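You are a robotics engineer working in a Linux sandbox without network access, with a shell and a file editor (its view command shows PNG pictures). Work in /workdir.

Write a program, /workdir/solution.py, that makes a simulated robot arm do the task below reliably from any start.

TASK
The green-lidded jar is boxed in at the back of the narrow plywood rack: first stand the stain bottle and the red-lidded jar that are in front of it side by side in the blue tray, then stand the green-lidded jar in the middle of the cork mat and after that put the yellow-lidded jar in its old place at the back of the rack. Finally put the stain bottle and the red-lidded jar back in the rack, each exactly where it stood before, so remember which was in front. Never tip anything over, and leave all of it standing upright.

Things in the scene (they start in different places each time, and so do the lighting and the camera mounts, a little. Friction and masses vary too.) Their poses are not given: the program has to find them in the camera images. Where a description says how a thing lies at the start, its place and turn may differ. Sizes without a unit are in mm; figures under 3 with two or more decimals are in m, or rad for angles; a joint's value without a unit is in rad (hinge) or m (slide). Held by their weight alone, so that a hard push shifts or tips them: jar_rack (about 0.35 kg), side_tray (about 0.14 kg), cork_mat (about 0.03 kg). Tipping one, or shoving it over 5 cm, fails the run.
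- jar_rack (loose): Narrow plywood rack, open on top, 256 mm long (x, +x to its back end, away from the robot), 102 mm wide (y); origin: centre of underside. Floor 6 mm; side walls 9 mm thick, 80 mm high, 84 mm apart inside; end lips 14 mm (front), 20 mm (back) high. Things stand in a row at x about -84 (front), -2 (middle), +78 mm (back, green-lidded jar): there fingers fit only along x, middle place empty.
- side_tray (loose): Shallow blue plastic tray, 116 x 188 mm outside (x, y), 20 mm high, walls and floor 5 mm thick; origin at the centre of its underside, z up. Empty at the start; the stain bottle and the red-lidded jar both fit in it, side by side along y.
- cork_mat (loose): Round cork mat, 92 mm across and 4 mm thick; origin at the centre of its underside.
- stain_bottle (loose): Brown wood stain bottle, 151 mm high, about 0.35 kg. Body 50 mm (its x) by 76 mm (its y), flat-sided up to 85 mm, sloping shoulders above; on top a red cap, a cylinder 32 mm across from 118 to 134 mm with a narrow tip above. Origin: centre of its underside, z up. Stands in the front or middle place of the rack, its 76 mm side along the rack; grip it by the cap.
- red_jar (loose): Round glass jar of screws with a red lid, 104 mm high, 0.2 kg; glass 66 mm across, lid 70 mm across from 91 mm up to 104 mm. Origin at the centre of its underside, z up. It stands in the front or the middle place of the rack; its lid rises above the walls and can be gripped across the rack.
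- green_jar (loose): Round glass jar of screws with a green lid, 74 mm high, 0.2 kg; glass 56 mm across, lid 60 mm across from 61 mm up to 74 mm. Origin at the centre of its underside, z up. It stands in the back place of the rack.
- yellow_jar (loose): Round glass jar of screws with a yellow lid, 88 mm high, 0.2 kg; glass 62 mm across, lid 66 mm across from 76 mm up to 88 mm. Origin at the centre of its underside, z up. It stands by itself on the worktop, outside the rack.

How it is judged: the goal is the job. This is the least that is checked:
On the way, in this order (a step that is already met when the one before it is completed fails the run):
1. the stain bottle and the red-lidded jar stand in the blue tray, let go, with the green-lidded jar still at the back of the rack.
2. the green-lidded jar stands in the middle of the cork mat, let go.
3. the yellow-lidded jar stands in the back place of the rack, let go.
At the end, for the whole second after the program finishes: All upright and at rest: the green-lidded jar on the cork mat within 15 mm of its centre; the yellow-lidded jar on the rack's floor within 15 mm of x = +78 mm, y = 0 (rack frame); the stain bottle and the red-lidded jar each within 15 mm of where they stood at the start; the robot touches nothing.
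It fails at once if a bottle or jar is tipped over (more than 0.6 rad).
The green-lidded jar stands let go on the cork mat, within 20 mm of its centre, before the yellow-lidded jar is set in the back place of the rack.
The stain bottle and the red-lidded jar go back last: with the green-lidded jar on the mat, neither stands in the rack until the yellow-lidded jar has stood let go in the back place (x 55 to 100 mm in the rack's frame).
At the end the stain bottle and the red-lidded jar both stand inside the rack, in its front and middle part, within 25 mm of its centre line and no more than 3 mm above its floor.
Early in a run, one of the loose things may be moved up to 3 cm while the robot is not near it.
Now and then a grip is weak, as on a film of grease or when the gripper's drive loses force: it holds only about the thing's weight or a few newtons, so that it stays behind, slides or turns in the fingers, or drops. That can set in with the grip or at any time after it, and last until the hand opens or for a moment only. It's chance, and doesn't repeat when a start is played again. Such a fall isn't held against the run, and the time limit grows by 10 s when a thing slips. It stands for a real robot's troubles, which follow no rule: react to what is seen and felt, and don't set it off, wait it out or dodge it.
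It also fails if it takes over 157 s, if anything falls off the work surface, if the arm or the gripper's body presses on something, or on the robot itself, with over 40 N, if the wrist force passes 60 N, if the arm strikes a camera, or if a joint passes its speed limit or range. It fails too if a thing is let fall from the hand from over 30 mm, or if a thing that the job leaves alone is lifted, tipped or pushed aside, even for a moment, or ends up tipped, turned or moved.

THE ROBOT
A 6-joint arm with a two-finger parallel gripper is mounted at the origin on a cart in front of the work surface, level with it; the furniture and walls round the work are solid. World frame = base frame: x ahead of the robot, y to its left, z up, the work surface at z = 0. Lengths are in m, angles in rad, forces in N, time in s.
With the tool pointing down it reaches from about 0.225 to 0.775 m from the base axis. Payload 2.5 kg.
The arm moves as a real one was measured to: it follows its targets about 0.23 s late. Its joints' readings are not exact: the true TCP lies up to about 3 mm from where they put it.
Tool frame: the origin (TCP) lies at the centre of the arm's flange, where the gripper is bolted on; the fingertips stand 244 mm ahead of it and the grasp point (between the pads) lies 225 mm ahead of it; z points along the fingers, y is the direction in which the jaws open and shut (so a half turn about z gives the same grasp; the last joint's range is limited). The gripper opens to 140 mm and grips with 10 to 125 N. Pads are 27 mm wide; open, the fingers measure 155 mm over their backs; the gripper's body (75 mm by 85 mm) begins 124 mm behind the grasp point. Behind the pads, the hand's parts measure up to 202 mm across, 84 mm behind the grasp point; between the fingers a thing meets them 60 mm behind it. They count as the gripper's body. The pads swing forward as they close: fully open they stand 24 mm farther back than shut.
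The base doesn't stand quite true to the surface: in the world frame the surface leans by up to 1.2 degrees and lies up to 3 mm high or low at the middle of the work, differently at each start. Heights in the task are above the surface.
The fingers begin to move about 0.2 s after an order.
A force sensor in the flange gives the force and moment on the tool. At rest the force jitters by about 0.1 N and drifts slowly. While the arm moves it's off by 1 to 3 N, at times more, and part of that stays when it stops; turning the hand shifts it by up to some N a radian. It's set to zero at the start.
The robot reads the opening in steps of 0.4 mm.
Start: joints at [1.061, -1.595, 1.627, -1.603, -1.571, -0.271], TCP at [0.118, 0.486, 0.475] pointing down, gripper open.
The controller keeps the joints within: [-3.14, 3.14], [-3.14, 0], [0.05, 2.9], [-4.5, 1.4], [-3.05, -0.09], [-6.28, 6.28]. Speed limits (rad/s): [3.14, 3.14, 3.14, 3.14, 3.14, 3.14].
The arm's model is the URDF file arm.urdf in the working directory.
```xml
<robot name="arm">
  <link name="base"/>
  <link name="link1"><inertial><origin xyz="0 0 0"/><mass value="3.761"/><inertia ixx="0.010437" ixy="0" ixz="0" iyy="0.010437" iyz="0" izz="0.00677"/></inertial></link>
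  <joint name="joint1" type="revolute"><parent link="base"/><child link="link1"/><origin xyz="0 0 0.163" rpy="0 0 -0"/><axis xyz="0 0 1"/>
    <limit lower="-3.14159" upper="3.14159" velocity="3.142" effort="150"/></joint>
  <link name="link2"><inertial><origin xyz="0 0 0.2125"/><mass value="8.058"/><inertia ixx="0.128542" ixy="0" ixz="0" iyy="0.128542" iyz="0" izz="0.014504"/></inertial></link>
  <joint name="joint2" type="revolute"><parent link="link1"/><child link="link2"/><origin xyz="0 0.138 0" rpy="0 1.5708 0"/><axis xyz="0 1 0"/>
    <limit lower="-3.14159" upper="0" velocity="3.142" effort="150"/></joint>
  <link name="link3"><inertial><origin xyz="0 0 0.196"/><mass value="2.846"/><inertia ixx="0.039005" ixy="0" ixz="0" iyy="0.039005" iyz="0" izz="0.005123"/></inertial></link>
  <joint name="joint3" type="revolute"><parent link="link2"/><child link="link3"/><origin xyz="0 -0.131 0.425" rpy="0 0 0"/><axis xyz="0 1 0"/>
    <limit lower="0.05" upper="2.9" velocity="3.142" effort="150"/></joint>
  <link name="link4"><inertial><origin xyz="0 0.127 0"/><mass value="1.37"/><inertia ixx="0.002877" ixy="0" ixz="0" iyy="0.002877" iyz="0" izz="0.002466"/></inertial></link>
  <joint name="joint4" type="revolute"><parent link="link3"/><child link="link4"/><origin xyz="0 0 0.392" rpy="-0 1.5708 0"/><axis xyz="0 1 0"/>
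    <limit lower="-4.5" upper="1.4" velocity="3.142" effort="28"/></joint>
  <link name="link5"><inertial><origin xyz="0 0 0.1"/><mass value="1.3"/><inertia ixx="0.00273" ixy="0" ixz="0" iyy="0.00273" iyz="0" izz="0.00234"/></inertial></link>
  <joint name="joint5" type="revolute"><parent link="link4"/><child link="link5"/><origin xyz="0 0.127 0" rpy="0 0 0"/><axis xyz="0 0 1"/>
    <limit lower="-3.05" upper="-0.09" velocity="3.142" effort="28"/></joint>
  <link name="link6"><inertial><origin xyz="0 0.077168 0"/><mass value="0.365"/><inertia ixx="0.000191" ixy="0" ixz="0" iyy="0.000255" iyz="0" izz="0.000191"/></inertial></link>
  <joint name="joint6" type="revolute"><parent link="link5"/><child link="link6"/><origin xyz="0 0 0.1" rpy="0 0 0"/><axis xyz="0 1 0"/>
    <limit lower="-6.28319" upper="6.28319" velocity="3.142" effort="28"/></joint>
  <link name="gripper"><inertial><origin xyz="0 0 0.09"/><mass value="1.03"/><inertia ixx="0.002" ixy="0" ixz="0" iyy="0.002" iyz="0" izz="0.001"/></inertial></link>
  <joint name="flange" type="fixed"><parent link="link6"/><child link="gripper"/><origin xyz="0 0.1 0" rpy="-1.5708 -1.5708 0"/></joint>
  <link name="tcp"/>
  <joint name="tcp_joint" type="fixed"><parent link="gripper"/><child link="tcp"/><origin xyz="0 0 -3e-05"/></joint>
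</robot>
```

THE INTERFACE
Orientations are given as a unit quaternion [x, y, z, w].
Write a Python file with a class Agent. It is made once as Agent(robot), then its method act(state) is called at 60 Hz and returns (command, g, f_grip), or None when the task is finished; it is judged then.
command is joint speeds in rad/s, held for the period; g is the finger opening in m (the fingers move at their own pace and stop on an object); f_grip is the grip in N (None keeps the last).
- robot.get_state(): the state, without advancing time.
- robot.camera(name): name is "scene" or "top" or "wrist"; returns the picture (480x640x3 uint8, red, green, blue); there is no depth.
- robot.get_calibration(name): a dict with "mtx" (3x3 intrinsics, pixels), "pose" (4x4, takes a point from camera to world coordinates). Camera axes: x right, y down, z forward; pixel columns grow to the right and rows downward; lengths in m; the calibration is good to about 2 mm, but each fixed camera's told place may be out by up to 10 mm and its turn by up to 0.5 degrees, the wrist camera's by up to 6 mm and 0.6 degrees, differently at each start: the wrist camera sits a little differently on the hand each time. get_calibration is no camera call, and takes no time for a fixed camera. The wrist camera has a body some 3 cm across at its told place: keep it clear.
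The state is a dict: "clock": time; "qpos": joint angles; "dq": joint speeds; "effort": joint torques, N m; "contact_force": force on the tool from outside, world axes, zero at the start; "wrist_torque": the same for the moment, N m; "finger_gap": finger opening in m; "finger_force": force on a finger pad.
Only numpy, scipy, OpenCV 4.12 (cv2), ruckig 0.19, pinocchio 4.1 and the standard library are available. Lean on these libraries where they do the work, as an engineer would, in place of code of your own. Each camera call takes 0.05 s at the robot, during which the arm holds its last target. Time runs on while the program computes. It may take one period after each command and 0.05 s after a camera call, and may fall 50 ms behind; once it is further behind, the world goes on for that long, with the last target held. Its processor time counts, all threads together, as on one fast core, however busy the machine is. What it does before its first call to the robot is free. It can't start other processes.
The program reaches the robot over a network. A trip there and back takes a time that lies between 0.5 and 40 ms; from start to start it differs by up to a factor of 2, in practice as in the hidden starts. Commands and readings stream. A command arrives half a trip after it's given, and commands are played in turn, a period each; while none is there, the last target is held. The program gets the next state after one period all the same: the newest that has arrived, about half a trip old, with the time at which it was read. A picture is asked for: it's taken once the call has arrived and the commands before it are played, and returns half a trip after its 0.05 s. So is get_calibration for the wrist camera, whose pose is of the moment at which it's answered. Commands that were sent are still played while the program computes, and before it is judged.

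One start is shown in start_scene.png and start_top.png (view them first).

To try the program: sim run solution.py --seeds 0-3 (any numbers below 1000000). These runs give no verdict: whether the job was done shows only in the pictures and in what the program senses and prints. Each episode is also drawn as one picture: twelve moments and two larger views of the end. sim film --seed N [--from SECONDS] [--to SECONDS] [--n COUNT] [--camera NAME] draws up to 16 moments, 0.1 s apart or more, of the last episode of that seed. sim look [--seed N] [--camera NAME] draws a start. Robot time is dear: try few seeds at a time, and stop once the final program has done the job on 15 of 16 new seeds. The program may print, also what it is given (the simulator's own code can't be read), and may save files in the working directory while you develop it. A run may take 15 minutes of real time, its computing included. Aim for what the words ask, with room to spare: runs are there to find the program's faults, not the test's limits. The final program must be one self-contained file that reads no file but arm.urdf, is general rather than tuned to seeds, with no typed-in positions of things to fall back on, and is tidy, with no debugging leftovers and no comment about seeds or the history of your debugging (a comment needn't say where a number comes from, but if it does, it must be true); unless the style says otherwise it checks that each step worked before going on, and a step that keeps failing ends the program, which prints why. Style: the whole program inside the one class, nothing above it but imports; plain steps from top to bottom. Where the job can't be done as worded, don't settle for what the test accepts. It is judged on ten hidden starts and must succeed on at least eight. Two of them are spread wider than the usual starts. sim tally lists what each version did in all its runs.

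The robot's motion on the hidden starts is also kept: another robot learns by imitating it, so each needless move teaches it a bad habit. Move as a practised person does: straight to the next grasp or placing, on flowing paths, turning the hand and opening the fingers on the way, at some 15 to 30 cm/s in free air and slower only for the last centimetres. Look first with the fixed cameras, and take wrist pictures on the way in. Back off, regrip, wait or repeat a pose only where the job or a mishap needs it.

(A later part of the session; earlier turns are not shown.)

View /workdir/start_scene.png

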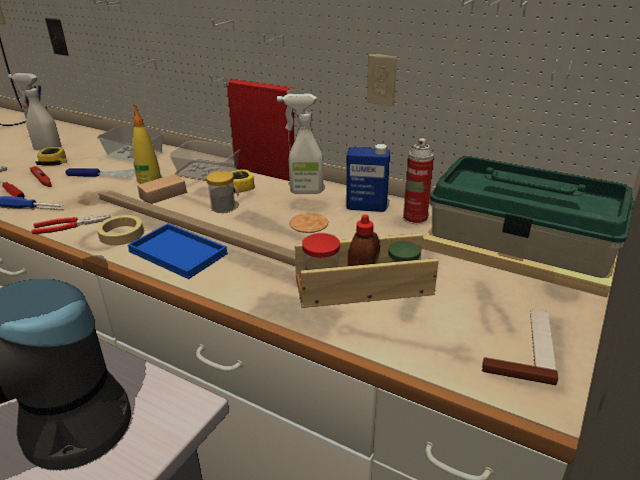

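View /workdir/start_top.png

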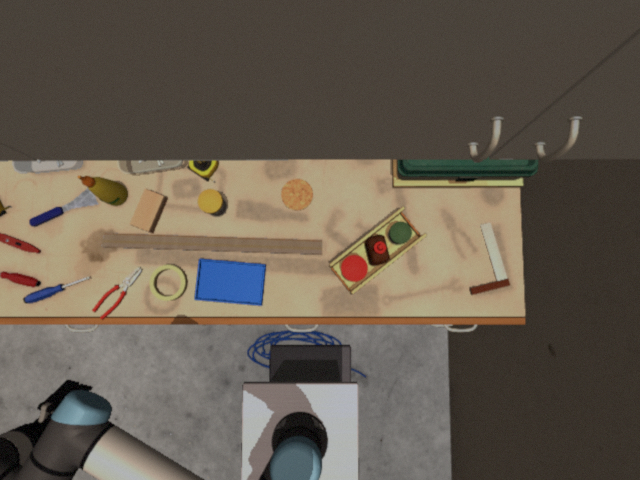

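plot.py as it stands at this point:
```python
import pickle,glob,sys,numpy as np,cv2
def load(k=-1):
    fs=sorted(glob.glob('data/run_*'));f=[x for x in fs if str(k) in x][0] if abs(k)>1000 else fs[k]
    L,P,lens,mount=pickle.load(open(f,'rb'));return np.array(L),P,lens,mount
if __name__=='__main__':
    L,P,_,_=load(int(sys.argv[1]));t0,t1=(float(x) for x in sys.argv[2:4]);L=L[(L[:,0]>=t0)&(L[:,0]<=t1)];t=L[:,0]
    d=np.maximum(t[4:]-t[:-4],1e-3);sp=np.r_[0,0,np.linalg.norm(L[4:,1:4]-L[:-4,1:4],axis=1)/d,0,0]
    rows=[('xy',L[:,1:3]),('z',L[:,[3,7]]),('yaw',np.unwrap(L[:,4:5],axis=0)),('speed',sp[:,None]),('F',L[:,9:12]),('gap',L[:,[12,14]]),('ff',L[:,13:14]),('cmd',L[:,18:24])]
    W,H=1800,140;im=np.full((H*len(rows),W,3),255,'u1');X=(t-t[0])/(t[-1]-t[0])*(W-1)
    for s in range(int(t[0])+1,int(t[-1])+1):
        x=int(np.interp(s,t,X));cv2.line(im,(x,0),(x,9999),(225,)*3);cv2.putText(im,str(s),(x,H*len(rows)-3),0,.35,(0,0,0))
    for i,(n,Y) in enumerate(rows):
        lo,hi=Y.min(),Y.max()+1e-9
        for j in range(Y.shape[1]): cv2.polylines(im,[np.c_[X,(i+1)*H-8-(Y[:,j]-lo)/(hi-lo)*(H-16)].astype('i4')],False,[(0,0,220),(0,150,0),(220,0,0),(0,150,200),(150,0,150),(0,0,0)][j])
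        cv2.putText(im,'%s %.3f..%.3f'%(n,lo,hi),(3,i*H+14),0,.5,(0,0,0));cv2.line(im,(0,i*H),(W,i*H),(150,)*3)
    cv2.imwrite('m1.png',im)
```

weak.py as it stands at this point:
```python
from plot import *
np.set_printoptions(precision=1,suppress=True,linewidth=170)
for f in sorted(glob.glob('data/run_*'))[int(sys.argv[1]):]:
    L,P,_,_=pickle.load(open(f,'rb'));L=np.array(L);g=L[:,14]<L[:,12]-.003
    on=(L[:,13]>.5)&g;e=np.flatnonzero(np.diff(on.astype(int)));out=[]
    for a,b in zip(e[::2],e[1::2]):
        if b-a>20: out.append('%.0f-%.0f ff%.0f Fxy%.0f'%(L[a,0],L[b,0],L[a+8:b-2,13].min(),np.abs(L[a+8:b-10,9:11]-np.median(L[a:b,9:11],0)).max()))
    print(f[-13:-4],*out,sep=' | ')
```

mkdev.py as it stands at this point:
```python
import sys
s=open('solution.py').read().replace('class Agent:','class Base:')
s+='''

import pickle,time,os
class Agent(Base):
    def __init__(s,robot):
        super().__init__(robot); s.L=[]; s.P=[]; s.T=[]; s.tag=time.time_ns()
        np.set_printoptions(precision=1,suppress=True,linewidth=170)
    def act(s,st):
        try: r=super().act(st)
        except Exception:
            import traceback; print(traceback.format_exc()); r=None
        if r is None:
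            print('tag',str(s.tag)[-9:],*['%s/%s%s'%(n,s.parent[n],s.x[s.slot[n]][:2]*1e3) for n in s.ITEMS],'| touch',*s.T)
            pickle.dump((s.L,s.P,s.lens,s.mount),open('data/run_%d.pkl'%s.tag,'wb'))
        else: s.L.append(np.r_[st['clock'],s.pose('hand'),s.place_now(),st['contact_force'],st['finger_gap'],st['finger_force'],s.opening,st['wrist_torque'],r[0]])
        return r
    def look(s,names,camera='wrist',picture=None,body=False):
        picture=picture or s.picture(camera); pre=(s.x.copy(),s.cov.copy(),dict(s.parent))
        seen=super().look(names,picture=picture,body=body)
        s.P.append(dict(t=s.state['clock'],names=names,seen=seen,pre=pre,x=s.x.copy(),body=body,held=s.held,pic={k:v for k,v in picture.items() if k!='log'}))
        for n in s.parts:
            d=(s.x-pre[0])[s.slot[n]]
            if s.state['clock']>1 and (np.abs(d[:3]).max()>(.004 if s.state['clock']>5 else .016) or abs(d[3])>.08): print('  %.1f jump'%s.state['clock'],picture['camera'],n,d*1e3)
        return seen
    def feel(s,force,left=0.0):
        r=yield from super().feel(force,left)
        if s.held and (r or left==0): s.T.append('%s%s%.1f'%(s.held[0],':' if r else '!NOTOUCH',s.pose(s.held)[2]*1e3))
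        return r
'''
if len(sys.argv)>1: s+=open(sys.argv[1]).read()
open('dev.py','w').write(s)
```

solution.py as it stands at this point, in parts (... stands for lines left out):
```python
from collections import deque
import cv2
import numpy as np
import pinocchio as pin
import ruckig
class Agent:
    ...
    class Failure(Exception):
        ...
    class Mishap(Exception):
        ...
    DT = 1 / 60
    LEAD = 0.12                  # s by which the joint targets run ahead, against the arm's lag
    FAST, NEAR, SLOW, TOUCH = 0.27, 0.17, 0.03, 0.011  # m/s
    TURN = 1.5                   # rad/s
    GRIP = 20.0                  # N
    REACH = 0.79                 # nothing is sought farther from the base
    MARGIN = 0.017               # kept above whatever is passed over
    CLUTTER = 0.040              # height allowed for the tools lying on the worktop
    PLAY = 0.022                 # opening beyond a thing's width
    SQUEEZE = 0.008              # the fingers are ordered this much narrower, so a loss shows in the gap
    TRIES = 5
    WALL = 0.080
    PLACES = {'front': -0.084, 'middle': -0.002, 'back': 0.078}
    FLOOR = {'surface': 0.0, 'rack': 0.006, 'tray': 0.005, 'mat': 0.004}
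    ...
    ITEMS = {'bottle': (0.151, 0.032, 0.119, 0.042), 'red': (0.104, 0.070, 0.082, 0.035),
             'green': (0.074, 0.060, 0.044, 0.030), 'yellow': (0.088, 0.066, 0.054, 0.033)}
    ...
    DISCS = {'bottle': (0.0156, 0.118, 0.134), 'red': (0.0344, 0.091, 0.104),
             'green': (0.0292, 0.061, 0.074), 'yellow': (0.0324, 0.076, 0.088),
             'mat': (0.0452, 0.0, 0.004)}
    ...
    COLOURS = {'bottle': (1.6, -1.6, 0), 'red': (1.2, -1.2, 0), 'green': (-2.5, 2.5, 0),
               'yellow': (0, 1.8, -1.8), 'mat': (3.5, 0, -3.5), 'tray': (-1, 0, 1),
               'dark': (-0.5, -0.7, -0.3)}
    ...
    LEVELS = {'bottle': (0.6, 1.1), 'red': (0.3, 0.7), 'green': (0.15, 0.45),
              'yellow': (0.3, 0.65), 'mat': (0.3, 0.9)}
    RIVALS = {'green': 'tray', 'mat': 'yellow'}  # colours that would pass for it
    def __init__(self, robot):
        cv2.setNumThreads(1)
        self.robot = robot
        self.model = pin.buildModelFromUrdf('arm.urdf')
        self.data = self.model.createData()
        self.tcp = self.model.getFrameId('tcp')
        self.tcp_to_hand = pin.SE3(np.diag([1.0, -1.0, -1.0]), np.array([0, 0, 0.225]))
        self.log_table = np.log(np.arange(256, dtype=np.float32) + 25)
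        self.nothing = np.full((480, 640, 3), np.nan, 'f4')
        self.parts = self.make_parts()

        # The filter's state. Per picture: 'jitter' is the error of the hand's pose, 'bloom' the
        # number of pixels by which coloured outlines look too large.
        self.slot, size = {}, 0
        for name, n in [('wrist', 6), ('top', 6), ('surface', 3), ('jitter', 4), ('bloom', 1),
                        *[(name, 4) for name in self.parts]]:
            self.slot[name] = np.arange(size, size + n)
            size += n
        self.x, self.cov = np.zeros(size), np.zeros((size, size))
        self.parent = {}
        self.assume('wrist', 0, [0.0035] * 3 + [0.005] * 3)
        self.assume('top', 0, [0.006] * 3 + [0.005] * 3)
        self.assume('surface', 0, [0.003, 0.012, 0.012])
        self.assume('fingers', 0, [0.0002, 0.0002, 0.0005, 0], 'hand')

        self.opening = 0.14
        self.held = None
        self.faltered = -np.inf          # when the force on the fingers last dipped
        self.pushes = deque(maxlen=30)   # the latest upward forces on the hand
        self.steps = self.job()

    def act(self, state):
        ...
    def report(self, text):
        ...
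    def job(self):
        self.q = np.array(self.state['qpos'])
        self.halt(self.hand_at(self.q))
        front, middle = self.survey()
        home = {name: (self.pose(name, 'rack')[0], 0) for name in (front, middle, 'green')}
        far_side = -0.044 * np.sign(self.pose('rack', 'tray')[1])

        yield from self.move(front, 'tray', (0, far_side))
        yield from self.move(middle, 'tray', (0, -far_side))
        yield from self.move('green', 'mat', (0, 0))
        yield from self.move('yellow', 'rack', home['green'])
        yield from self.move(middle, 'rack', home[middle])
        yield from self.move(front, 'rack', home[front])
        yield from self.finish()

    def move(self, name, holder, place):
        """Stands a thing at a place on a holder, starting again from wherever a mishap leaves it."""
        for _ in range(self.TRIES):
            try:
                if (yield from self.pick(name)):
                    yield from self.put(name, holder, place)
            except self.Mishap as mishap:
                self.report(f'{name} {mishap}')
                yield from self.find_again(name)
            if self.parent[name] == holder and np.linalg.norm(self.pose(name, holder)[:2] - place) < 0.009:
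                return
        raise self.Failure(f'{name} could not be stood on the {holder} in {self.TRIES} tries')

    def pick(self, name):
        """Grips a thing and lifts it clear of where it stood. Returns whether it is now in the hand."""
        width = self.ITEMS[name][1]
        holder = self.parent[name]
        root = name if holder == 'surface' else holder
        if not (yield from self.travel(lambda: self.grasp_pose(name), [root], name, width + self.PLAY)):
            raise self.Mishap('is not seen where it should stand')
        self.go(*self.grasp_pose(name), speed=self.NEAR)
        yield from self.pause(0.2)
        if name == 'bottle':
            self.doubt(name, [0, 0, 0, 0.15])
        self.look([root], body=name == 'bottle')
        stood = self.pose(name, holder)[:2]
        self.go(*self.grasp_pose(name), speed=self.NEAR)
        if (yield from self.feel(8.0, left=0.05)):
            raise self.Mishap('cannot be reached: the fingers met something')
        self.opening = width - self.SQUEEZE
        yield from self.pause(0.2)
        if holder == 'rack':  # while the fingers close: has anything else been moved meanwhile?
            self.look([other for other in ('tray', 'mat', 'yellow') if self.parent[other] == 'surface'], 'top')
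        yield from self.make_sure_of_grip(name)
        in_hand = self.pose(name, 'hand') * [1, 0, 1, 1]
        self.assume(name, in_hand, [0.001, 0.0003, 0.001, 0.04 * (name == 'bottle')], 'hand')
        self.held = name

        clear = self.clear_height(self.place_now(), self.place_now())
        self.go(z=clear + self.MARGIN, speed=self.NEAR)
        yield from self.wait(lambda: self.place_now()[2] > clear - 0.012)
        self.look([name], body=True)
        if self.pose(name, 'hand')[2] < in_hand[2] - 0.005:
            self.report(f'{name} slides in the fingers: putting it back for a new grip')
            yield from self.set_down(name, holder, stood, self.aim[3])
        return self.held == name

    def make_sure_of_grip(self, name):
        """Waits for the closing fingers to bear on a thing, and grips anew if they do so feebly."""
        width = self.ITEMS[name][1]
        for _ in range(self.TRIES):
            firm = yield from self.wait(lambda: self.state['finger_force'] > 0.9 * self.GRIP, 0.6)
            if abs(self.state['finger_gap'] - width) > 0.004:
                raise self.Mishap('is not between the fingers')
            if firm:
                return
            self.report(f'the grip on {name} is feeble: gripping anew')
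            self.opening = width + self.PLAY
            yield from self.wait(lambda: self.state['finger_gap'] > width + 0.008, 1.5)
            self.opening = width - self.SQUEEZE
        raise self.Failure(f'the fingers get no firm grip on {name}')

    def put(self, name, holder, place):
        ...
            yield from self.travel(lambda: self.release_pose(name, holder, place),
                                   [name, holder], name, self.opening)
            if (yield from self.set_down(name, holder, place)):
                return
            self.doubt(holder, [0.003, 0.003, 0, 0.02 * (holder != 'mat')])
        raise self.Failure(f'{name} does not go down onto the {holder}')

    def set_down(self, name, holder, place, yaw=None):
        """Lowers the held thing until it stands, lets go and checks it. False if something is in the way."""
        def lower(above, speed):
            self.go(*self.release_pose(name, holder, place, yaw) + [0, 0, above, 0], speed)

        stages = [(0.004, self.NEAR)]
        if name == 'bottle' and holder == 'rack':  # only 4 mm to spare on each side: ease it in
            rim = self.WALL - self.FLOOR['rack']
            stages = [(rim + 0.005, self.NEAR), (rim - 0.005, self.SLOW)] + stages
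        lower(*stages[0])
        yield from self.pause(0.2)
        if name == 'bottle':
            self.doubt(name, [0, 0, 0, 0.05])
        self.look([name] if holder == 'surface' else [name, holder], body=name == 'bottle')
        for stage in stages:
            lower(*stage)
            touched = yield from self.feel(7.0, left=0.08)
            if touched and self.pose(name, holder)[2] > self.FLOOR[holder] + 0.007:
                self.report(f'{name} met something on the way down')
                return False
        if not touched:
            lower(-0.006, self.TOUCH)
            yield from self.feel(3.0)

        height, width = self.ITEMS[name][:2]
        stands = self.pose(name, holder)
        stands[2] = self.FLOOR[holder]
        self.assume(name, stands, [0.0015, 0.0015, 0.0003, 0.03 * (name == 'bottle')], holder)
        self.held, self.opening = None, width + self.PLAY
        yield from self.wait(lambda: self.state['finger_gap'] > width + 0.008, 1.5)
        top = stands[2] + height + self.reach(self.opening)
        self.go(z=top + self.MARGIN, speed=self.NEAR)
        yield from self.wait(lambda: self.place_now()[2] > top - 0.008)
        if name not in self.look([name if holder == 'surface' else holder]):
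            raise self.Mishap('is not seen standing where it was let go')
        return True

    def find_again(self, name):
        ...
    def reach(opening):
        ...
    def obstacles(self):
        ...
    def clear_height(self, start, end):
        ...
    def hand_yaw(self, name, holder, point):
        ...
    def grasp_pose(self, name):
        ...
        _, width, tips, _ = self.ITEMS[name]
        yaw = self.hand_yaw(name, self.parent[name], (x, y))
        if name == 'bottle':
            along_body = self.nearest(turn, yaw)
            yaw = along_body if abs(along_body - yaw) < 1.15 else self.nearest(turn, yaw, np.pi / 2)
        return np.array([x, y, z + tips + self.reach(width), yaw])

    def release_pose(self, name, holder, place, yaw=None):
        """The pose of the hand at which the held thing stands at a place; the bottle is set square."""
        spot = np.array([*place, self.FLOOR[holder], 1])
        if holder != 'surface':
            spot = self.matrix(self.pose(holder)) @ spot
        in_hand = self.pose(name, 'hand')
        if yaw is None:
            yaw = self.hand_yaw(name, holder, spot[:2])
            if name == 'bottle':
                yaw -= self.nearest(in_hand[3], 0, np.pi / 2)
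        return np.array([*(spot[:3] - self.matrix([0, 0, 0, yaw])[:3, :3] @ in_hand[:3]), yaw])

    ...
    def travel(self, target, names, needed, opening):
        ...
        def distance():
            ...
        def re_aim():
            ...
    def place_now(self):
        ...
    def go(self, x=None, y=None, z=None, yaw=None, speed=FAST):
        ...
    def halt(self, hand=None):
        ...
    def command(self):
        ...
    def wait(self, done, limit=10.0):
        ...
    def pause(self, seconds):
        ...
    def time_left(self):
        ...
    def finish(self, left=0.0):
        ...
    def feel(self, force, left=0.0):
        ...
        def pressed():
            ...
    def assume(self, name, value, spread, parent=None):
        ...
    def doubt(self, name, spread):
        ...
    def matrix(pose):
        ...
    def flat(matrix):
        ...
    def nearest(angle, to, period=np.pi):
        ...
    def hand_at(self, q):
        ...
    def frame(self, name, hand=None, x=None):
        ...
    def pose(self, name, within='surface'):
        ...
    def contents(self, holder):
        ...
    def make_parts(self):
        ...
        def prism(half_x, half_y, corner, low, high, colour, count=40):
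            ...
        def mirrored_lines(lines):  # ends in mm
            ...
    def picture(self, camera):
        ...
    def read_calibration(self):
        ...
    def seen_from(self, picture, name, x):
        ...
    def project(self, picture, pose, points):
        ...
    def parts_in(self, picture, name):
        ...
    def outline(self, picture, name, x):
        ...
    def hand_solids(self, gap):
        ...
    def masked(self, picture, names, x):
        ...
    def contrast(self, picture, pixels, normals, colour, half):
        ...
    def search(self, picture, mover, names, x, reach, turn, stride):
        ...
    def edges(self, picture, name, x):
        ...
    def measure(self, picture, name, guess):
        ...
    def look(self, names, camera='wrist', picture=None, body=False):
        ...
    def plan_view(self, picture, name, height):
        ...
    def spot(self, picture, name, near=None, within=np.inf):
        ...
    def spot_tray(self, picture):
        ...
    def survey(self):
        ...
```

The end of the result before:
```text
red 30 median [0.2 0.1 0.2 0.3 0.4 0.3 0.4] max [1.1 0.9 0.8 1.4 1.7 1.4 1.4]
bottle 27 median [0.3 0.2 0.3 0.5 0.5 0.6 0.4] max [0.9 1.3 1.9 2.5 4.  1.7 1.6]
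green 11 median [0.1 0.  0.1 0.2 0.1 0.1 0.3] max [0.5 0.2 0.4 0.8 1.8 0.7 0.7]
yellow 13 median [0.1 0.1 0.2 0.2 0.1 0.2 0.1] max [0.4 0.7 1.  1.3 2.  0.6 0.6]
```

```bash
cd /workdir; cat > ends.py <<'E'
import sys,glob,cv2,numpy as np,os
ims=[]
for s in range(int(sys.argv[1]),int(sys.argv[2])+1):
    f=max(glob.glob('pics/film_*_%d.png'%s),key=os.path.getmtime);im=cv2.imread(f)
    z=lambda a:cv2.resize(a,(a.shape[1]*300//a.shape[0],300),interpolation=cv2.INTER_CUBIC)
    o=np.hstack([z(im[50:190,60:270]),z(im[500:640,960:1170]),z(im[800:1100,200:440]),z(im[810:990,720:1080])]);cv2.putText(o,str(s),(5,25),0,.9,(0,255,255),2);ims.append(o)
cv2.imwrite('m1.png',np.vstack(ims))
E
sim run solution.py --seeds 100-107 | grep -v drawn | sed 's/(forces.*limit)//'; python ends.py 100 107
```

View /workdir/m1.png

```text
seed 100: ran (49.33 s, 0.16 s of it while the program computed)
  peaks : {'wrist_N': 14.06, 'joint_speed': 0.55}
  printed:
    24.8 s: yellow slides in the fingers: putting it back for a new grip
    24.9 s: yellow slipped out of the fingers
    28.3 s: yellow slides in the fingers: putting it back for a new grip
    28.5 s: yellow slipped out of the fingers
seed 101: ran (52.07 s, 0.13 s of it while the program computed)
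  peaks : {'wrist_N': 13.8, 'joint_speed': 0.52}
seed 102: ran (47.94 s, 0.14 s of it while the program computed)
  peaks : {'wrist_N': 14.2, 'joint_speed': 0.53}
seed 103: ran (43.05 s, 0.14 s of it while the program computed)
  peaks : {'wrist_N': 14.55, 'joint_speed': 0.56}
seed 104: ran (44.56 s, 0.12 s of it while the program computed)
  peaks : {'wrist_N': 15.21, 'joint_speed': 0.57}
seed 105: ran (43.49 s, 0.15 s of it while the program computed)
  peaks : {'wrist_N': 13.69, 'joint_speed': 0.61}
seed 106: ran (49.33 s, 0.14 s of it while the program computed)
  peaks : {'wrist_N': 15.08, 'joint_speed': 0.53}
seed 107: ran (48.93 s, 0.12 s of it while the program computed)
  peaks : {'wrist_N': 13.69, 'joint_speed': 0.55}
8 run
```

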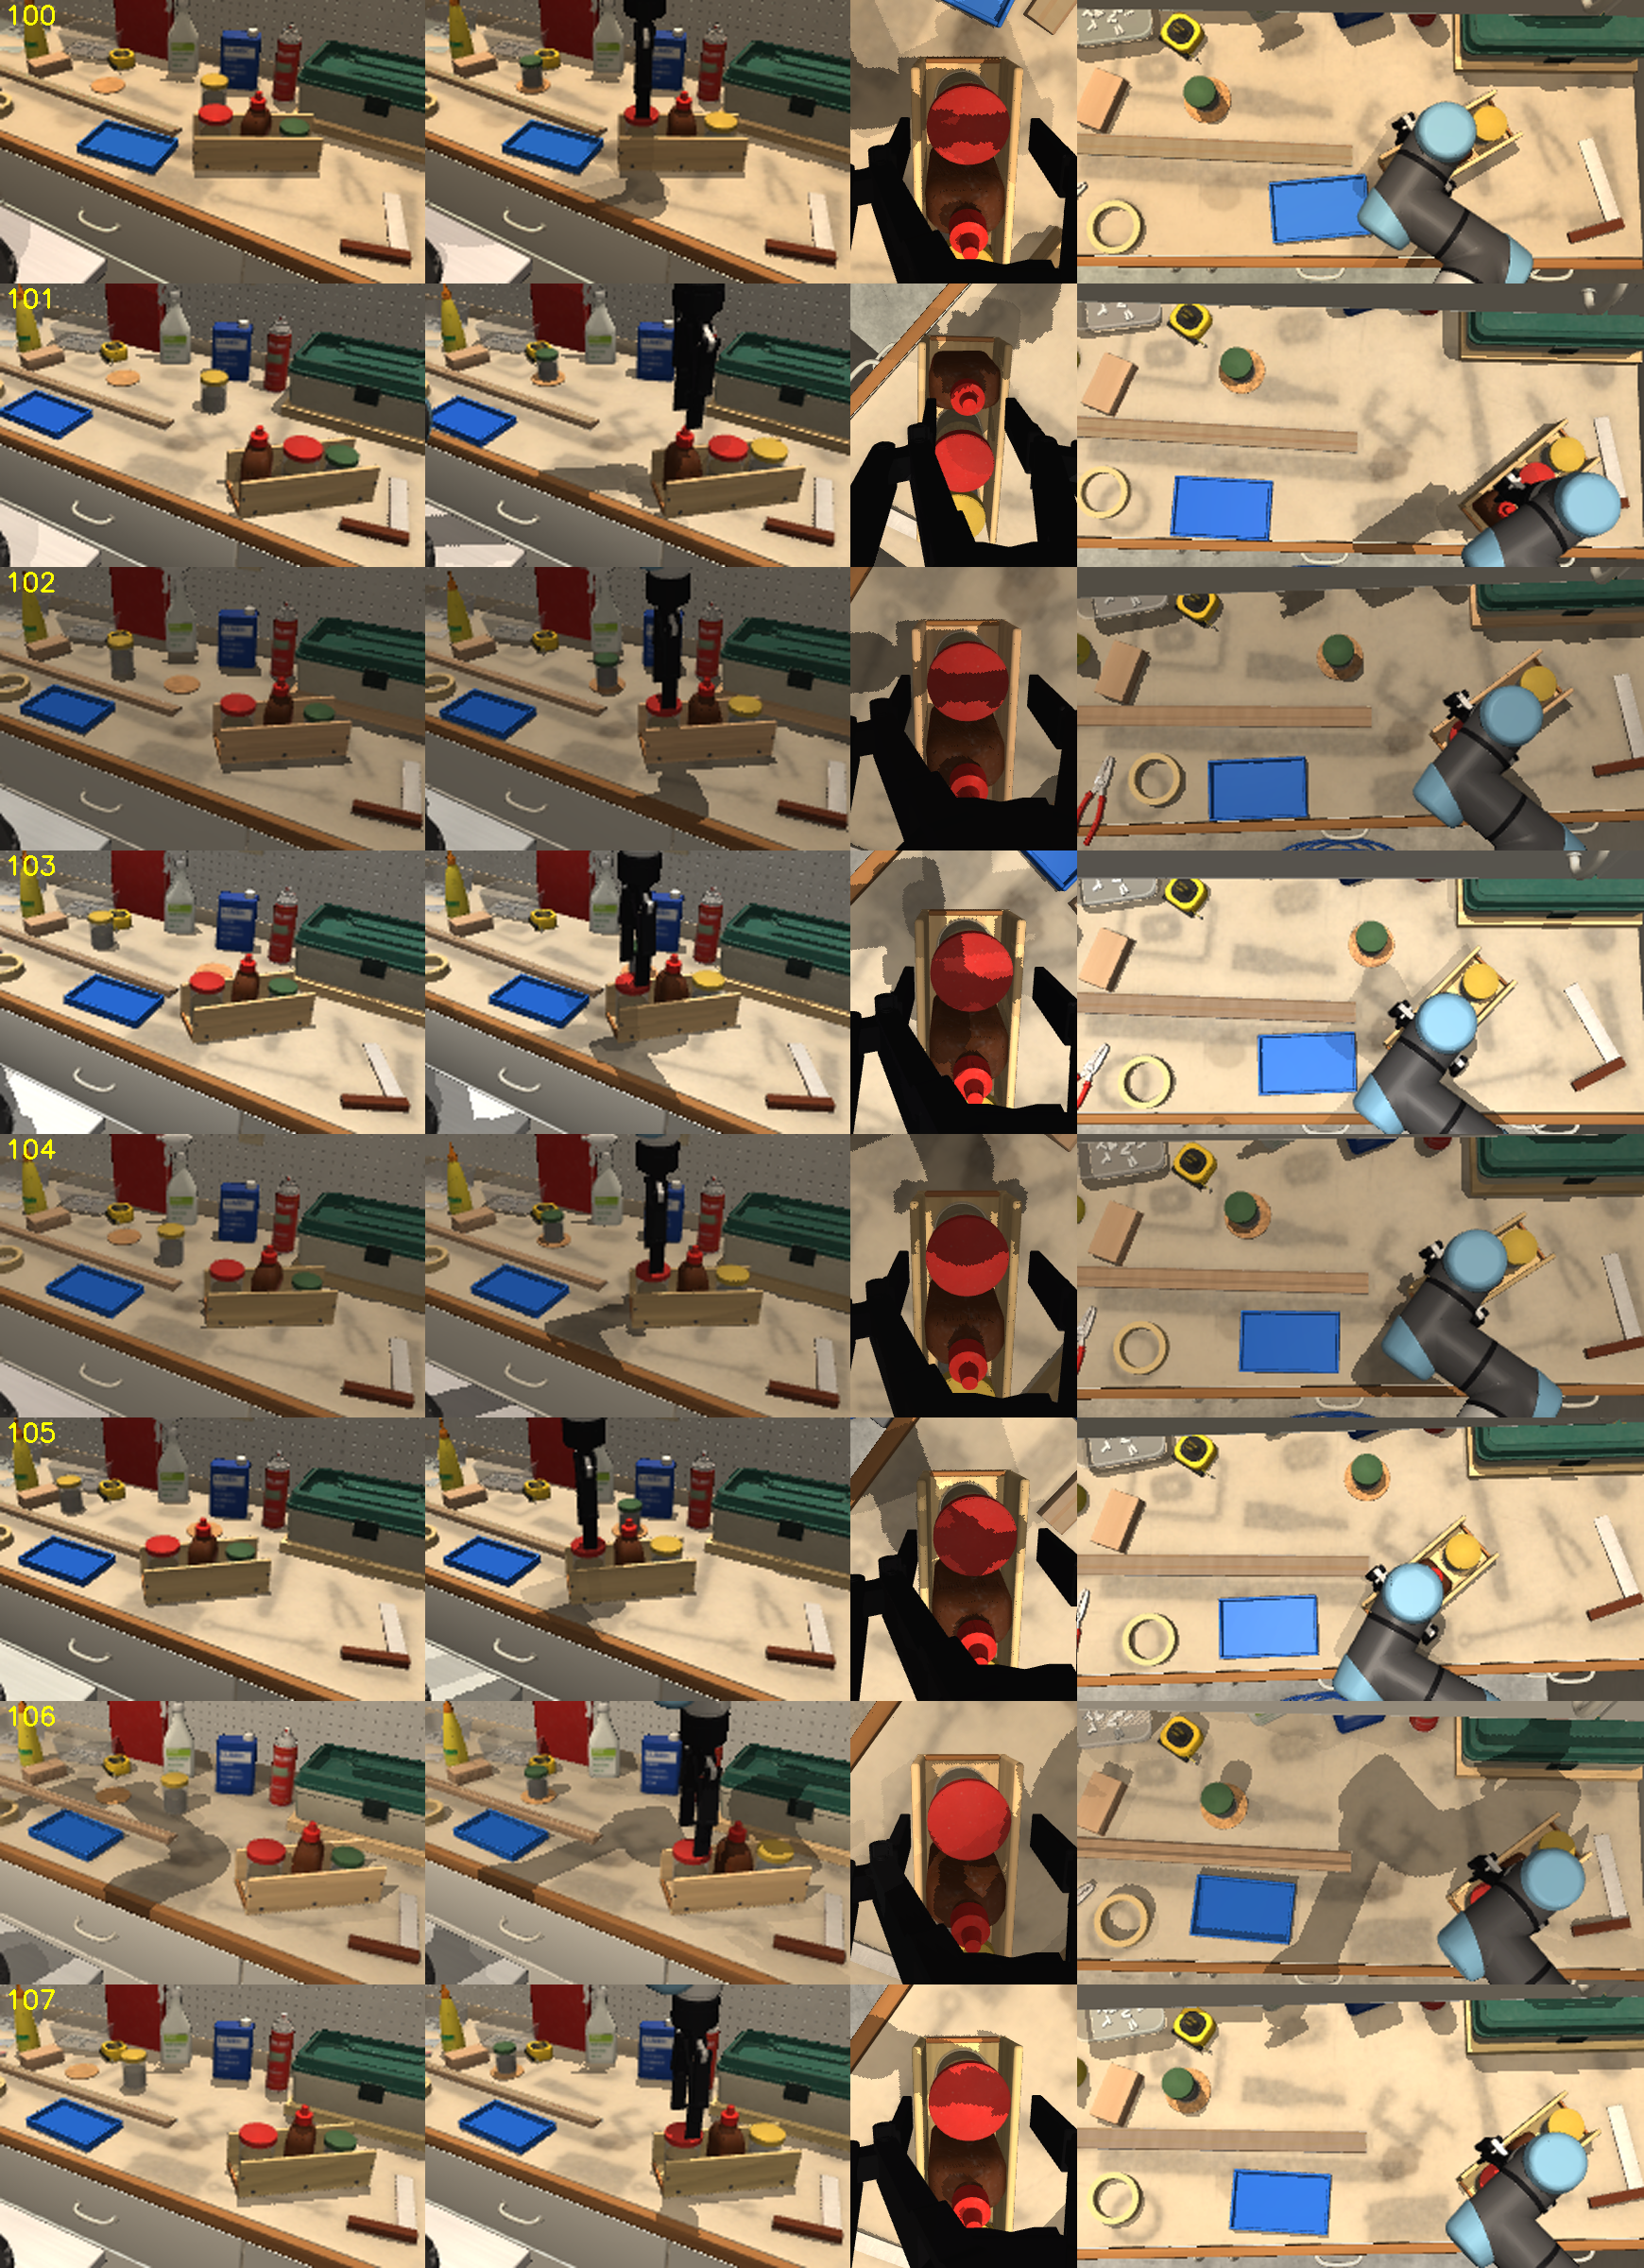

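```bash
cd /workdir; sim run solution.py --seeds 108-115 | grep -v drawn | sed 's/(forces.*limit)//'; python ends.py 108 115
```

View /workdir/m1.png

```text
seed 108: ran (43.17 s, 0.14 s of it while the program computed)
  peaks : {'wrist_N': 13.95, 'joint_speed': 0.55}
seed 109: ran (46.49 s, 0.16 s of it while the program computed)
  peaks : {'wrist_N': 12.55, 'joint_speed': 0.57}
seed 110: ran (47.39 s, 0.14 s of it while the program computed)
  peaks : {'wrist_N': 16.61, 'joint_speed': 0.53}
seed 111: ran (47.73 s, 0.13 s of it while the program computed)
  peaks : {'wrist_N': 12.88, 'joint_speed': 0.56}
  printed:
    18.3 s: green slipped out of the fingers
seed 112: ran (43.18 s, 0.13 s of it while the program computed)
  peaks : {'wrist_N': 14.38, 'joint_speed': 0.56}
seed 113: ran (44.04 s, 0.17 s of it while the program computed)
  peaks : {'wrist_N': 15.29, 'joint_speed': 0.63}
seed 114: ran (48.02 s, 0.15 s of it while the program computed)
  peaks : {'wrist_N': 12.31, 'joint_speed': 0.59}
  printed:
    24.5 s: yellow slides in the fingers: putting it back for a new grip
    24.7 s: yellow slipped out of the fingers
seed 115: ran (47.61 s, 0.15 s of it while the program computed)
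  peaks : {'wrist_N': 13.08, 'joint_speed': 0.58}
8 run
```

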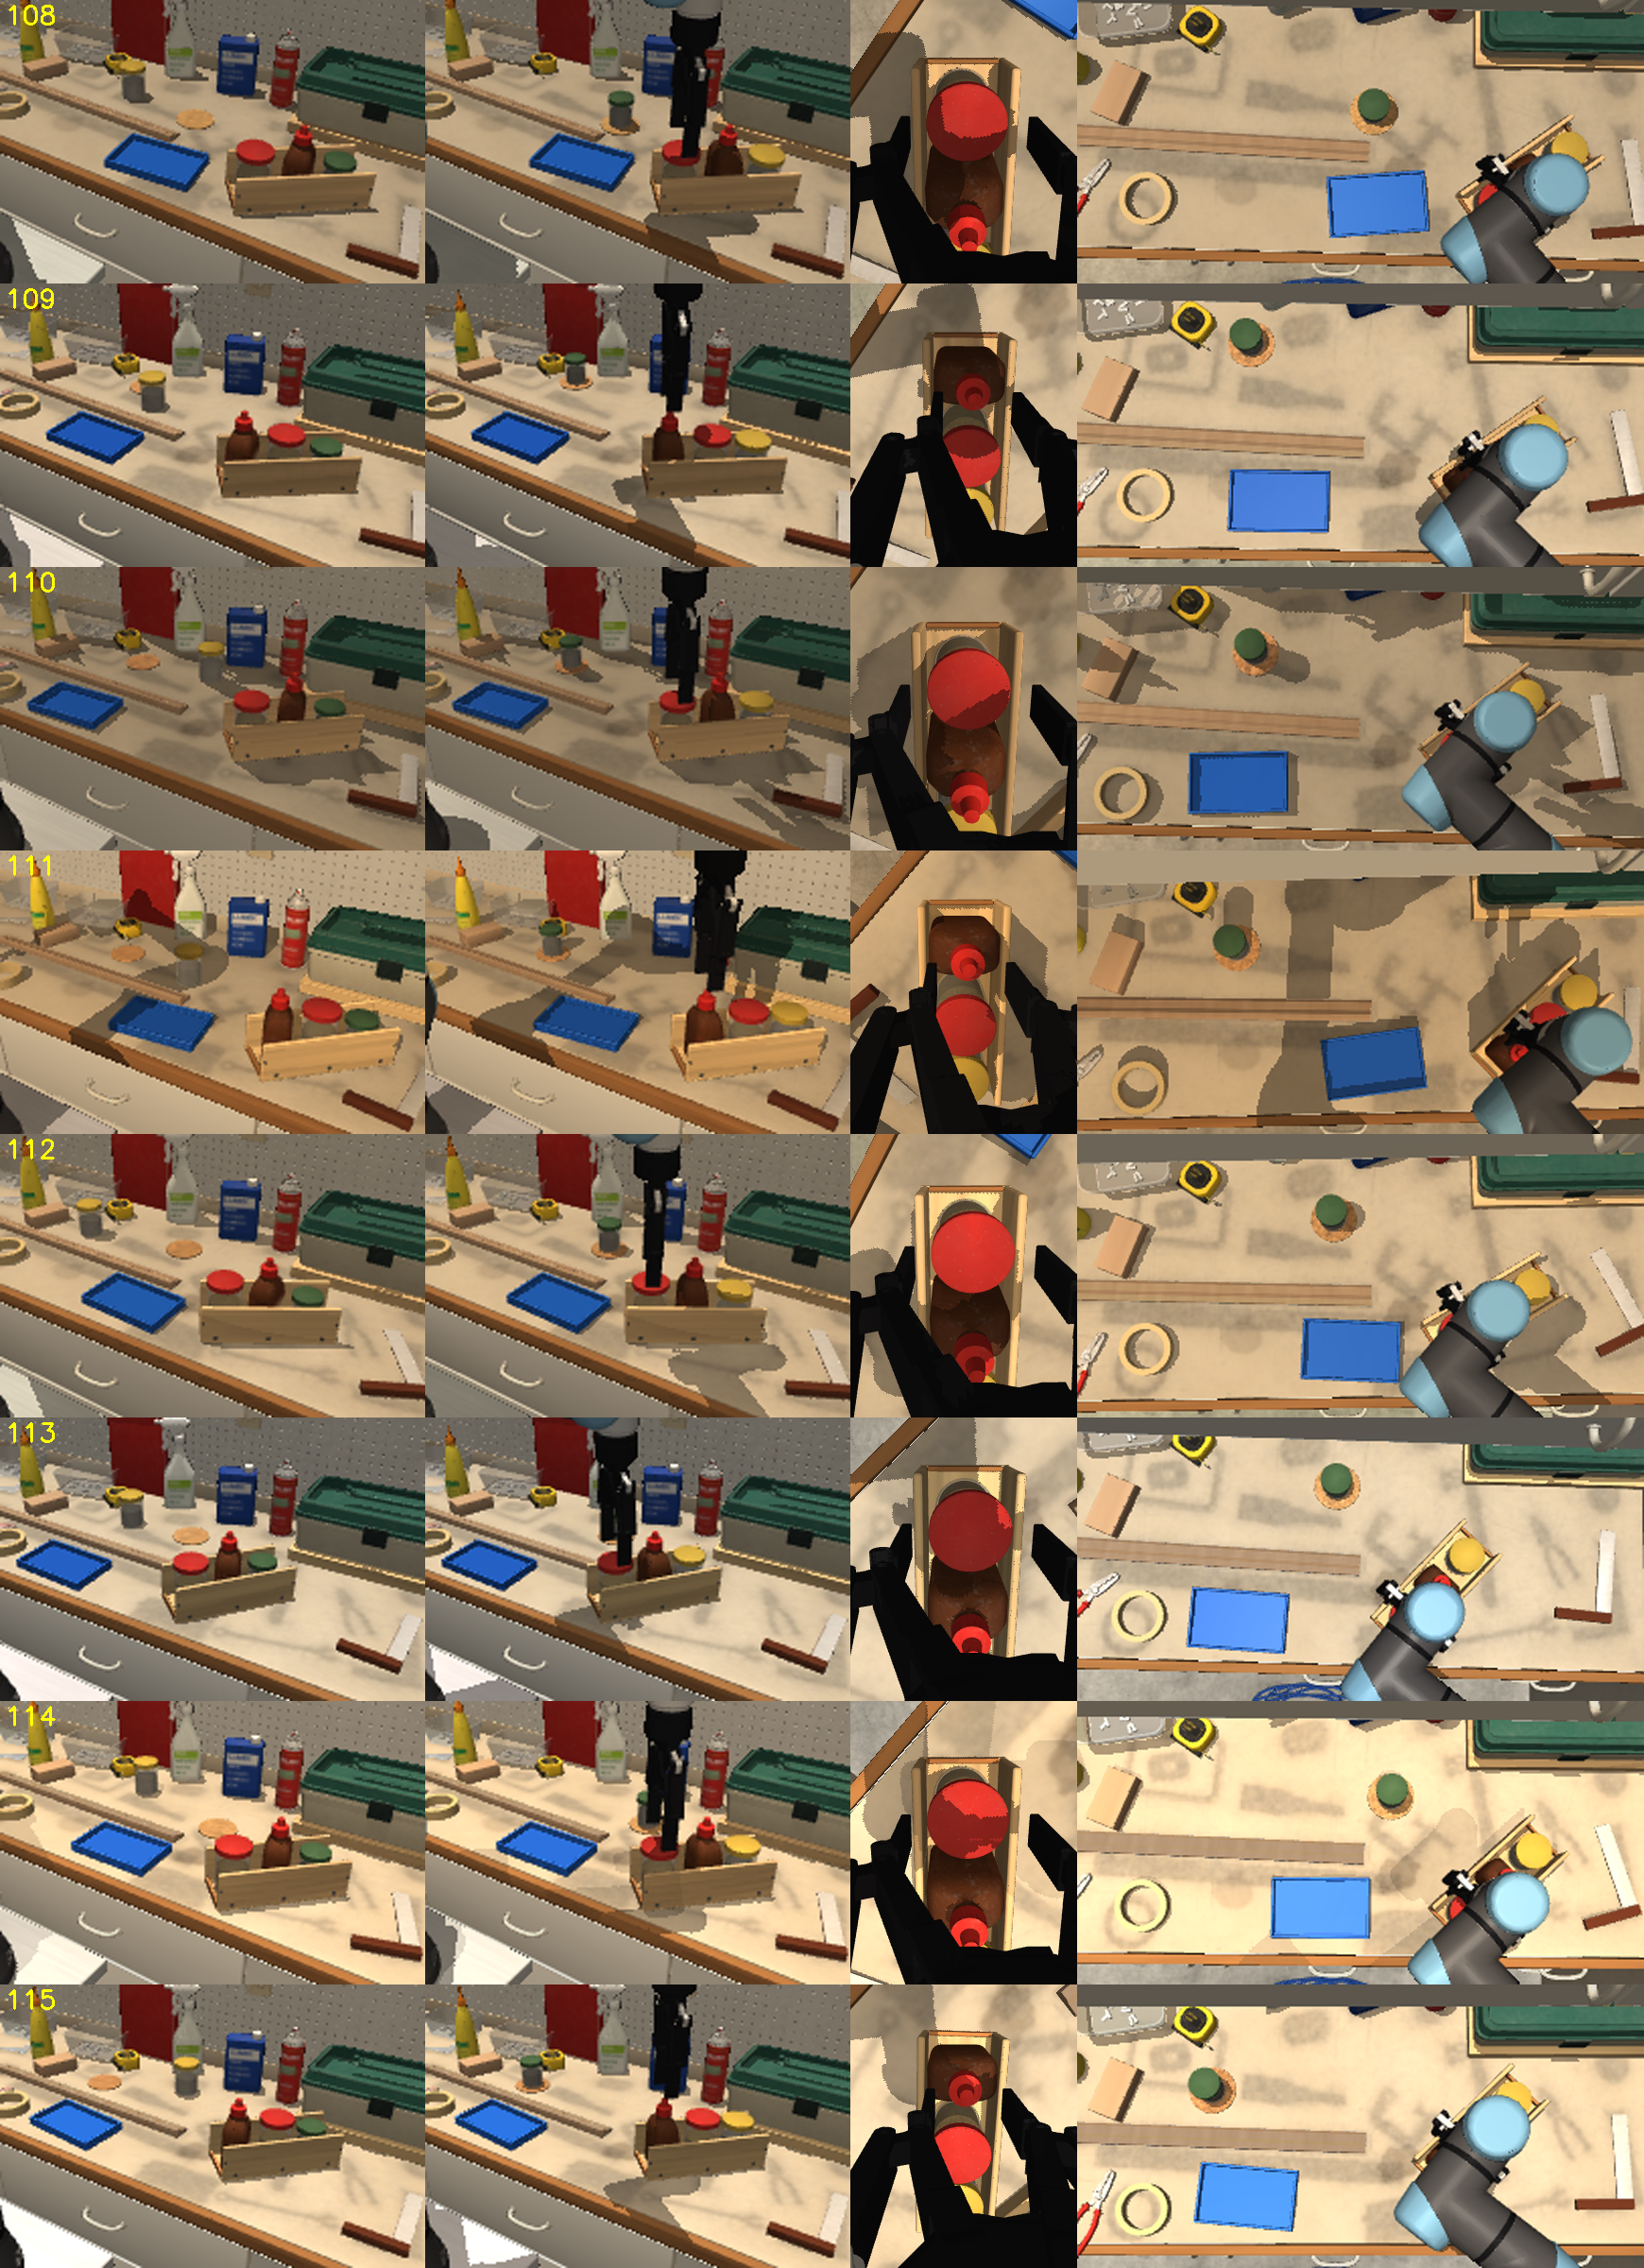

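```bash
cd /workdir; sim tally | tail -8; grep -n -i -E "seed|debug|pickle|open\(|print\(" solution.py; awk 'length>120' solution.py | wc -l; head -9 solution.py; rm -f dev.py i.txt inj.txt probe.txt m?.png
```

```text
version 6, dev.py: 6 runs, on seeds 3-8; peak wrist force 15 N, highest fall 0 mm, largest shift of a thing to be left alone 23 mm
version 7, dev.py: 1 runs, on seeds 5; peak wrist force 13 N, highest fall 79 mm, largest shift of a thing to be left alone 337 mm
version 8, dev.py: 1 runs, on seeds 6; peak wrist force 4 N, highest fall 68 mm, largest shift of a thing to be left alone 292 mm
version 9, dev.py: 10 runs, on seeds 20-29; peak wrist force 15 N, highest fall 0 mm, largest shift of a thing to be left alone 42 mm
version 10, dev.py: 1 runs, on seeds 28; peak wrist force 20 N, highest fall 15 mm, largest shift of a thing to be left alone 21 mm
version 11, dev.py: 1 runs, on seeds 22; peak wrist force 4 N, highest fall 33 mm, largest shift of a thing to be left alone 484 mm
version 12, dev.py: 1 runs, on seeds 2; peak wrist force 14 N, highest fall 2 mm, largest shift of a thing to be left alone 22 mm
version 13, solution.py as it stands: 16 runs, on seeds 100-115; peak wrist force 17 N, highest fall 0 mm, largest shift of a thing to be left alone 21 mm
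99:        print(f'{self.state["clock"]:.1f} s: {text}')
0
from collections import deque

import cv2
import numpy as np
import pinocchio as pin
import ruckig


class Agent:
```

```bash
cd /workdir; sim tally; python - <<'E'
from plot import *
for f in sorted(glob.glob('data/run_*')):
    L,P,_,_=pickle.load(open(f,'rb'))
    from solution import Agent
    a=Agent(None);i=a.slot['bottle'];first=[p for p in P if p['body'] and 'bottle' in p['seen'] and p['pic']['camera']=='wrist' and p['pre'][2]['bottle']=='rack']
    if first:
        s=first[0]['x'][i];e=P[-1]['x'][i];d=abs(a.nearest(e[3]-s[3],0))
        print(f[-13:-4],P[-1]['pre'][2]['bottle'],'start',(s*1e3).round(1),'top-yaw %.0f'%(P[0]['x'][i][3]*1e3),'turn deg %.0f'%np.degrees(d),'corner shift %.0f'%(2*45.5*np.sin(d/2)))
E
```

```text
versions 1-1: 12 runs
version 2, explore.py: 1 runs, on seeds 1; peak wrist force 2 N, highest fall 0 mm, largest shift of a thing to be left alone 0 mm
version 3, explore.py: 6 runs, on seeds 2-7; peak wrist force 2 N, highest fall 0 mm, largest shift of a thing to be left alone 0 mm
version 4, dev.py: 1 runs, on seeds 1; peak wrist force 38 N, highest fall 0 mm, largest shift of a thing to be left alone 324 mm
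version 5, dev.py: 2 runs, on seeds 1-2; peak wrist force 15 N, highest fall 0 mm, largest shift of a thing to be left alone 20 mm
version 6, dev.py: 6 runs, on seeds 3-8; peak wrist force 15 N, highest fall 0 mm, largest shift of a thing to be left alone 23 mm
version 7, dev.py: 1 runs, on seeds 5; peak wrist force 13 N, highest fall 79 mm, largest shift of a thing to be left alone 337 mm
version 8, dev.py: 1 runs, on seeds 6; peak wrist force 4 N, highest fall 68 mm, largest shift of a thing to be left alone 292 mm
version 9, dev.py: 10 runs, on seeds 20-29; peak wrist force 15 N, highest fall 0 mm, largest shift of a thing to be left alone 42 mm
version 10, dev.py: 1 runs, on seeds 28; peak wrist force 20 N, highest fall 15 mm, largest shift of a thing to be left alone 21 mm
version 11, dev.py: 1 runs, on seeds 22; peak wrist force 4 N, highest fall 33 mm, largest shift of a thing to be left alone 484 mm
version 12, dev.py: 1 runs, on seeds 2; peak wrist force 14 N, highest fall 2 mm, largest shift of a thing to be left alone 22 mm
version 13, solution.py as it stands: 16 runs, on seeds 100-115; peak wrist force 17 N, highest fall 0 mm, largest shift of a thing to be left alone 21 mm
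Traceback (most recent call last):
  File "<stdin>", line 5, in <module>
KeyError: 'body'
```

```bash
cd /workdir; cp solution.py data/v13.py; python - <<'E'
s=open('solution.py').read()
def rep(a,b):
    global s
    assert s.count(a)==1,(s.count(a),a)
    s=s.replace(a,b)
def span(a,b,new):
    global s
    i=s.index(a);j=s.index(b,i);s=s[:i]+new+s[j:]
span("        home = {name","    def move(","""        far_side = -0.044 * np.sign(self.pose('rack', 'tray')[1])

        yield from self.move(front, 'tray', (0, far_side, None))
        yield from self.move(middle, 'tray', (0, -far_side, None))
        yield from self.move('green', 'mat', (0, 0, None))
        yield from self.move('yellow', 'rack', (self.home['green'][0], 0, None))
        yield from self.move(middle, 'rack', self.home[middle])
        yield from self.move(front, 'rack', self.home[front])
        yield from self.finish()

""")
rep('''"""Stands a thing at a place on a holder, starting again from wherever a mishap leaves it."""''',
    '''"""Stands a thing at a place (x, y, turn or None) on a holder, starting again after a mishap."""''')
rep("""            if self.parent[name] == holder and np.linalg.norm(self.pose(name, holder)[:2] - place) < 0.009:
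                return
""","""            if self.stands_at(name, holder, place):
                return
""")
rep("    def pick(self",'''    def stands_at(self, name, holder, place):
        x, y, _, turn = self.pose(name, holder)
        turned = place[2] is not None and abs(self.nearest(turn - place[2], 0)) > 0.1
        return self.parent[name] == holder and np.hypot(x - place[0], y - place[1]) < 0.009 and not turned

    def pick(self''')
rep("        stood = self.pose(name, holder)[:2]\n","""        x, y, _, turn = self.pose(name, holder)
        stood = (x, y, turn if name == 'bottle' else None)
        self.home.setdefault(name, stood)
""")
rep("self.set_down(name, holder, stood, self.aim[3])","self.set_down(name, holder, stood)")
rep("""        for _ in range(self.TRIES):
            yield from self.travel(lambda: self.release_pose(name, holder, place),
                                   [name, holder], name, self.opening)
            if (yield from self.set_down(name, holder, place)):
""","""        # The bottle fits between the walls with 4 mm to spare only when it is square to them, so it
        # is eased in square and takes its old turn on the rest of the way down.
        entry, way_in = place, []
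        if name == 'bottle' and holder == 'rack':
            entry, rim = (place[0], 0, None), self.WALL - self.FLOOR['rack']
            way_in = [(entry, rim + 0.005, self.NEAR), (entry, rim - 0.005, self.SLOW)]
        for _ in range(self.TRIES):
            yield from self.travel(lambda: self.release_pose(name, holder, entry),
                                   [name, holder], name, self.opening)
            if (yield from self.set_down(name, holder, place, way_in)):
""")
rep("def set_down(self, name, holder, place, yaw=None):","def set_down(self, name, holder, place, way_in=()):")
span("        def lower(above, speed):","        lower(*stages[0])","""        def lower(over, above, speed):
            self.go(*self.release_pose(name, holder, over) + [0, 0, above, 0], speed)

        stages = [*way_in, (place, 0.004, self.NEAR)]
""")
rep("lower(-0.006, self.TOUCH)","lower(place, -0.006, self.TOUCH)")
rep("[0.0015, 0.0015, 0.0003, 0.03 * (name == 'bottle')]","[0.0015, 0.0015, 0.0003, 0.06 * (name == 'bottle')]")
rep("if name not in self.look([name if holder == 'surface' else holder]):","if name not in self.look([name if holder == 'surface' else holder], body=name == 'bottle'):")
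span("    def release_pose","        return np.array([*(spot[:3]",'''    def release_pose(self, name, holder, place):
        """The pose of the hand at which the held thing stands at a place; with no turn given, square."""
        x, y, turn = place
        base = np.zeros(4) if holder == 'surface' else self.pose(holder)
        spot = self.matrix(base) @ [x, y, self.FLOOR[holder], 1]
        in_hand = self.pose(name, 'hand')
        yaw = self.hand_yaw(name, holder, spot[:2])
        if turn is not None:
            yaw = self.nearest(base[3] + turn - in_hand[3], yaw)
        elif name == 'bottle':
            yaw -= self.nearest(in_hand[3], 0, np.pi / 2)
''')
rep("        self.held = None\n        self.faltered","        self.held = None\n        self.home = {}                   # where each thing stood before it was first gripped\n        self.faltered")
open('solution.py','w').write(s)
s=open('mkdev.py').read()
s=s.replace("s.x[s.slot[n]][:2]*1e3) for n in s.ITEMS]","s.x[s.slot[n]][[0,1,3]]*1e3) for n in s.ITEMS],'HOME',*[np.array([v or 0 for v in s.home[n]])*1e3 for n in('bottle','red') if n in s.home]")
open('mkdev.py','w').write(s)
E
python mkdev.py; sim run dev.py --seeds 26-29 | grep -v drawn | sed 's/(forces.*limit)//'; sim tally | tail -1; python weak.py -4
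```

```text
seed 26: ran (47.28 s, 0.17 s of it while the program computed)
  peaks : {'wrist_N': 16.98, 'joint_speed': 0.61}
  printed:
      4.5 jump top tray [-28.3   1.2   0.1  -0.6]
      32.2 jump wrist red [-0.  -5.4  0.   0. ]
      32.8 jump wrist red [0.  5.7 0.  0. ]
      39.4 jump wrist bottle [ 0.  -4.  -0.   0.2]
    tag 871430973 bottle/rack[ -82.6   -1.4 -446.4] red/rack[-0.9  0.1 -0. ] green/mat[   -0.      0.5 -1570.8] yellow/rack[  75.3   -0.3 1570.7] HOME [ -82.1   -0.9 -460.8] [-0.8  1.4  0. ] | touch b:4.4 r:3.4 g:3.3 y:4.7 r:3.6 b:5.2
seed 27: ran (50.89 s, 0.15 s of it while the program computed)
  peaks : {'wrist_N': 10.5, 'joint_speed': 0.51}
  printed:
    tag 866556693 bottle/rack[ -85.2    1.1 -413.4] red/rack[-0.3 -3.1 -0.6] green/mat[    0.     -0.4 -1571.1] yellow/rack[  77.7   -0.4 1570.8] HOME [ -85.1    1.4 -419.2] [-0.2 -2.9  0. ] | touch b:5.8 r:4.2 g:4.6 y:4.6 r:3.2 b:5.0
seed 28: ran (45.15 s, 0.14 s of it while the program computed)
  peaks : {'wrist_N': 12.69, 'joint_speed': 0.56}
  printed:
      4.0 jump top mat [-17.6  -5.1   0.    0. ]
    tag 866204533 bottle/rack[ -84.3    0.  -450.9] red/rack[-2.8 -2.1 -0.2] green/mat[   -0.1    -0.1 -1571.1] yellow/rack[  78.5    0.2 1570.8] HOME [ -83.8    0.5 -494.9] [-2.5 -1.7  0. ] | touch b:5.6 r:3.6 g:3.9 y:5.1 r:3.7 b:4.8
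seed 29: ran (45.75 s, 0.14 s of it while the program computed)
  peaks : {'wrist_N': 11.04, 'joint_speed': 0.58}
  printed:
      4.0 jump top mat [28.1 -1.9 -0.   0. ]
    tag 924021310 bottle/rack[ -84.8   -0.7 -391.6] red/rack[-0.1  2.6 -0.2] green/mat[    0.1     0.6 -1570.9] yellow/rack[  76.6   -0.3 1570.8] HOME [ -84.2   -0.4 -395.2] [-0.1  2.9  0. ] | touch b:5.1 r:4.2 g:3.8 y:6.2 r:5.0 b:5.4
4 run
The program as it stands hasn't run.
866204533 | 4-7 ff20 Fxy2 | 11-15 ff21 Fxy2 | 18-21 ff20 Fxy3 | 24-28 ff21 Fxy3 | 32-35 ff20 Fxy3 | 39-43 ff20 Fxy2
866556693 | 5-8 ff20 Fxy2 | 12-16 ff21 Fxy3 | 20-24 ff20 Fxy3 | 27-32 ff21 Fxy3 | 36-40 ff20 Fxy2 | 44-49 ff20 Fxy3
871430973 | 5-8 ff20 Fxy2 | 12-15 ff20 Fxy3 | 19-23 ff21 Fxy3 | 26-30 ff20 Fxy2 | 34-37 ff20 Fxy2 | 41-45 ff20 Fxy3
924021310 | 4-8 ff20 Fxy3 | 11-15 ff20 Fxy3 | 18-22 ff20 Fxy4 | 24-28 ff21 Fxy4 | 32-36 ff20 Fxy4 | 39-43 ff20 Fxy3
```

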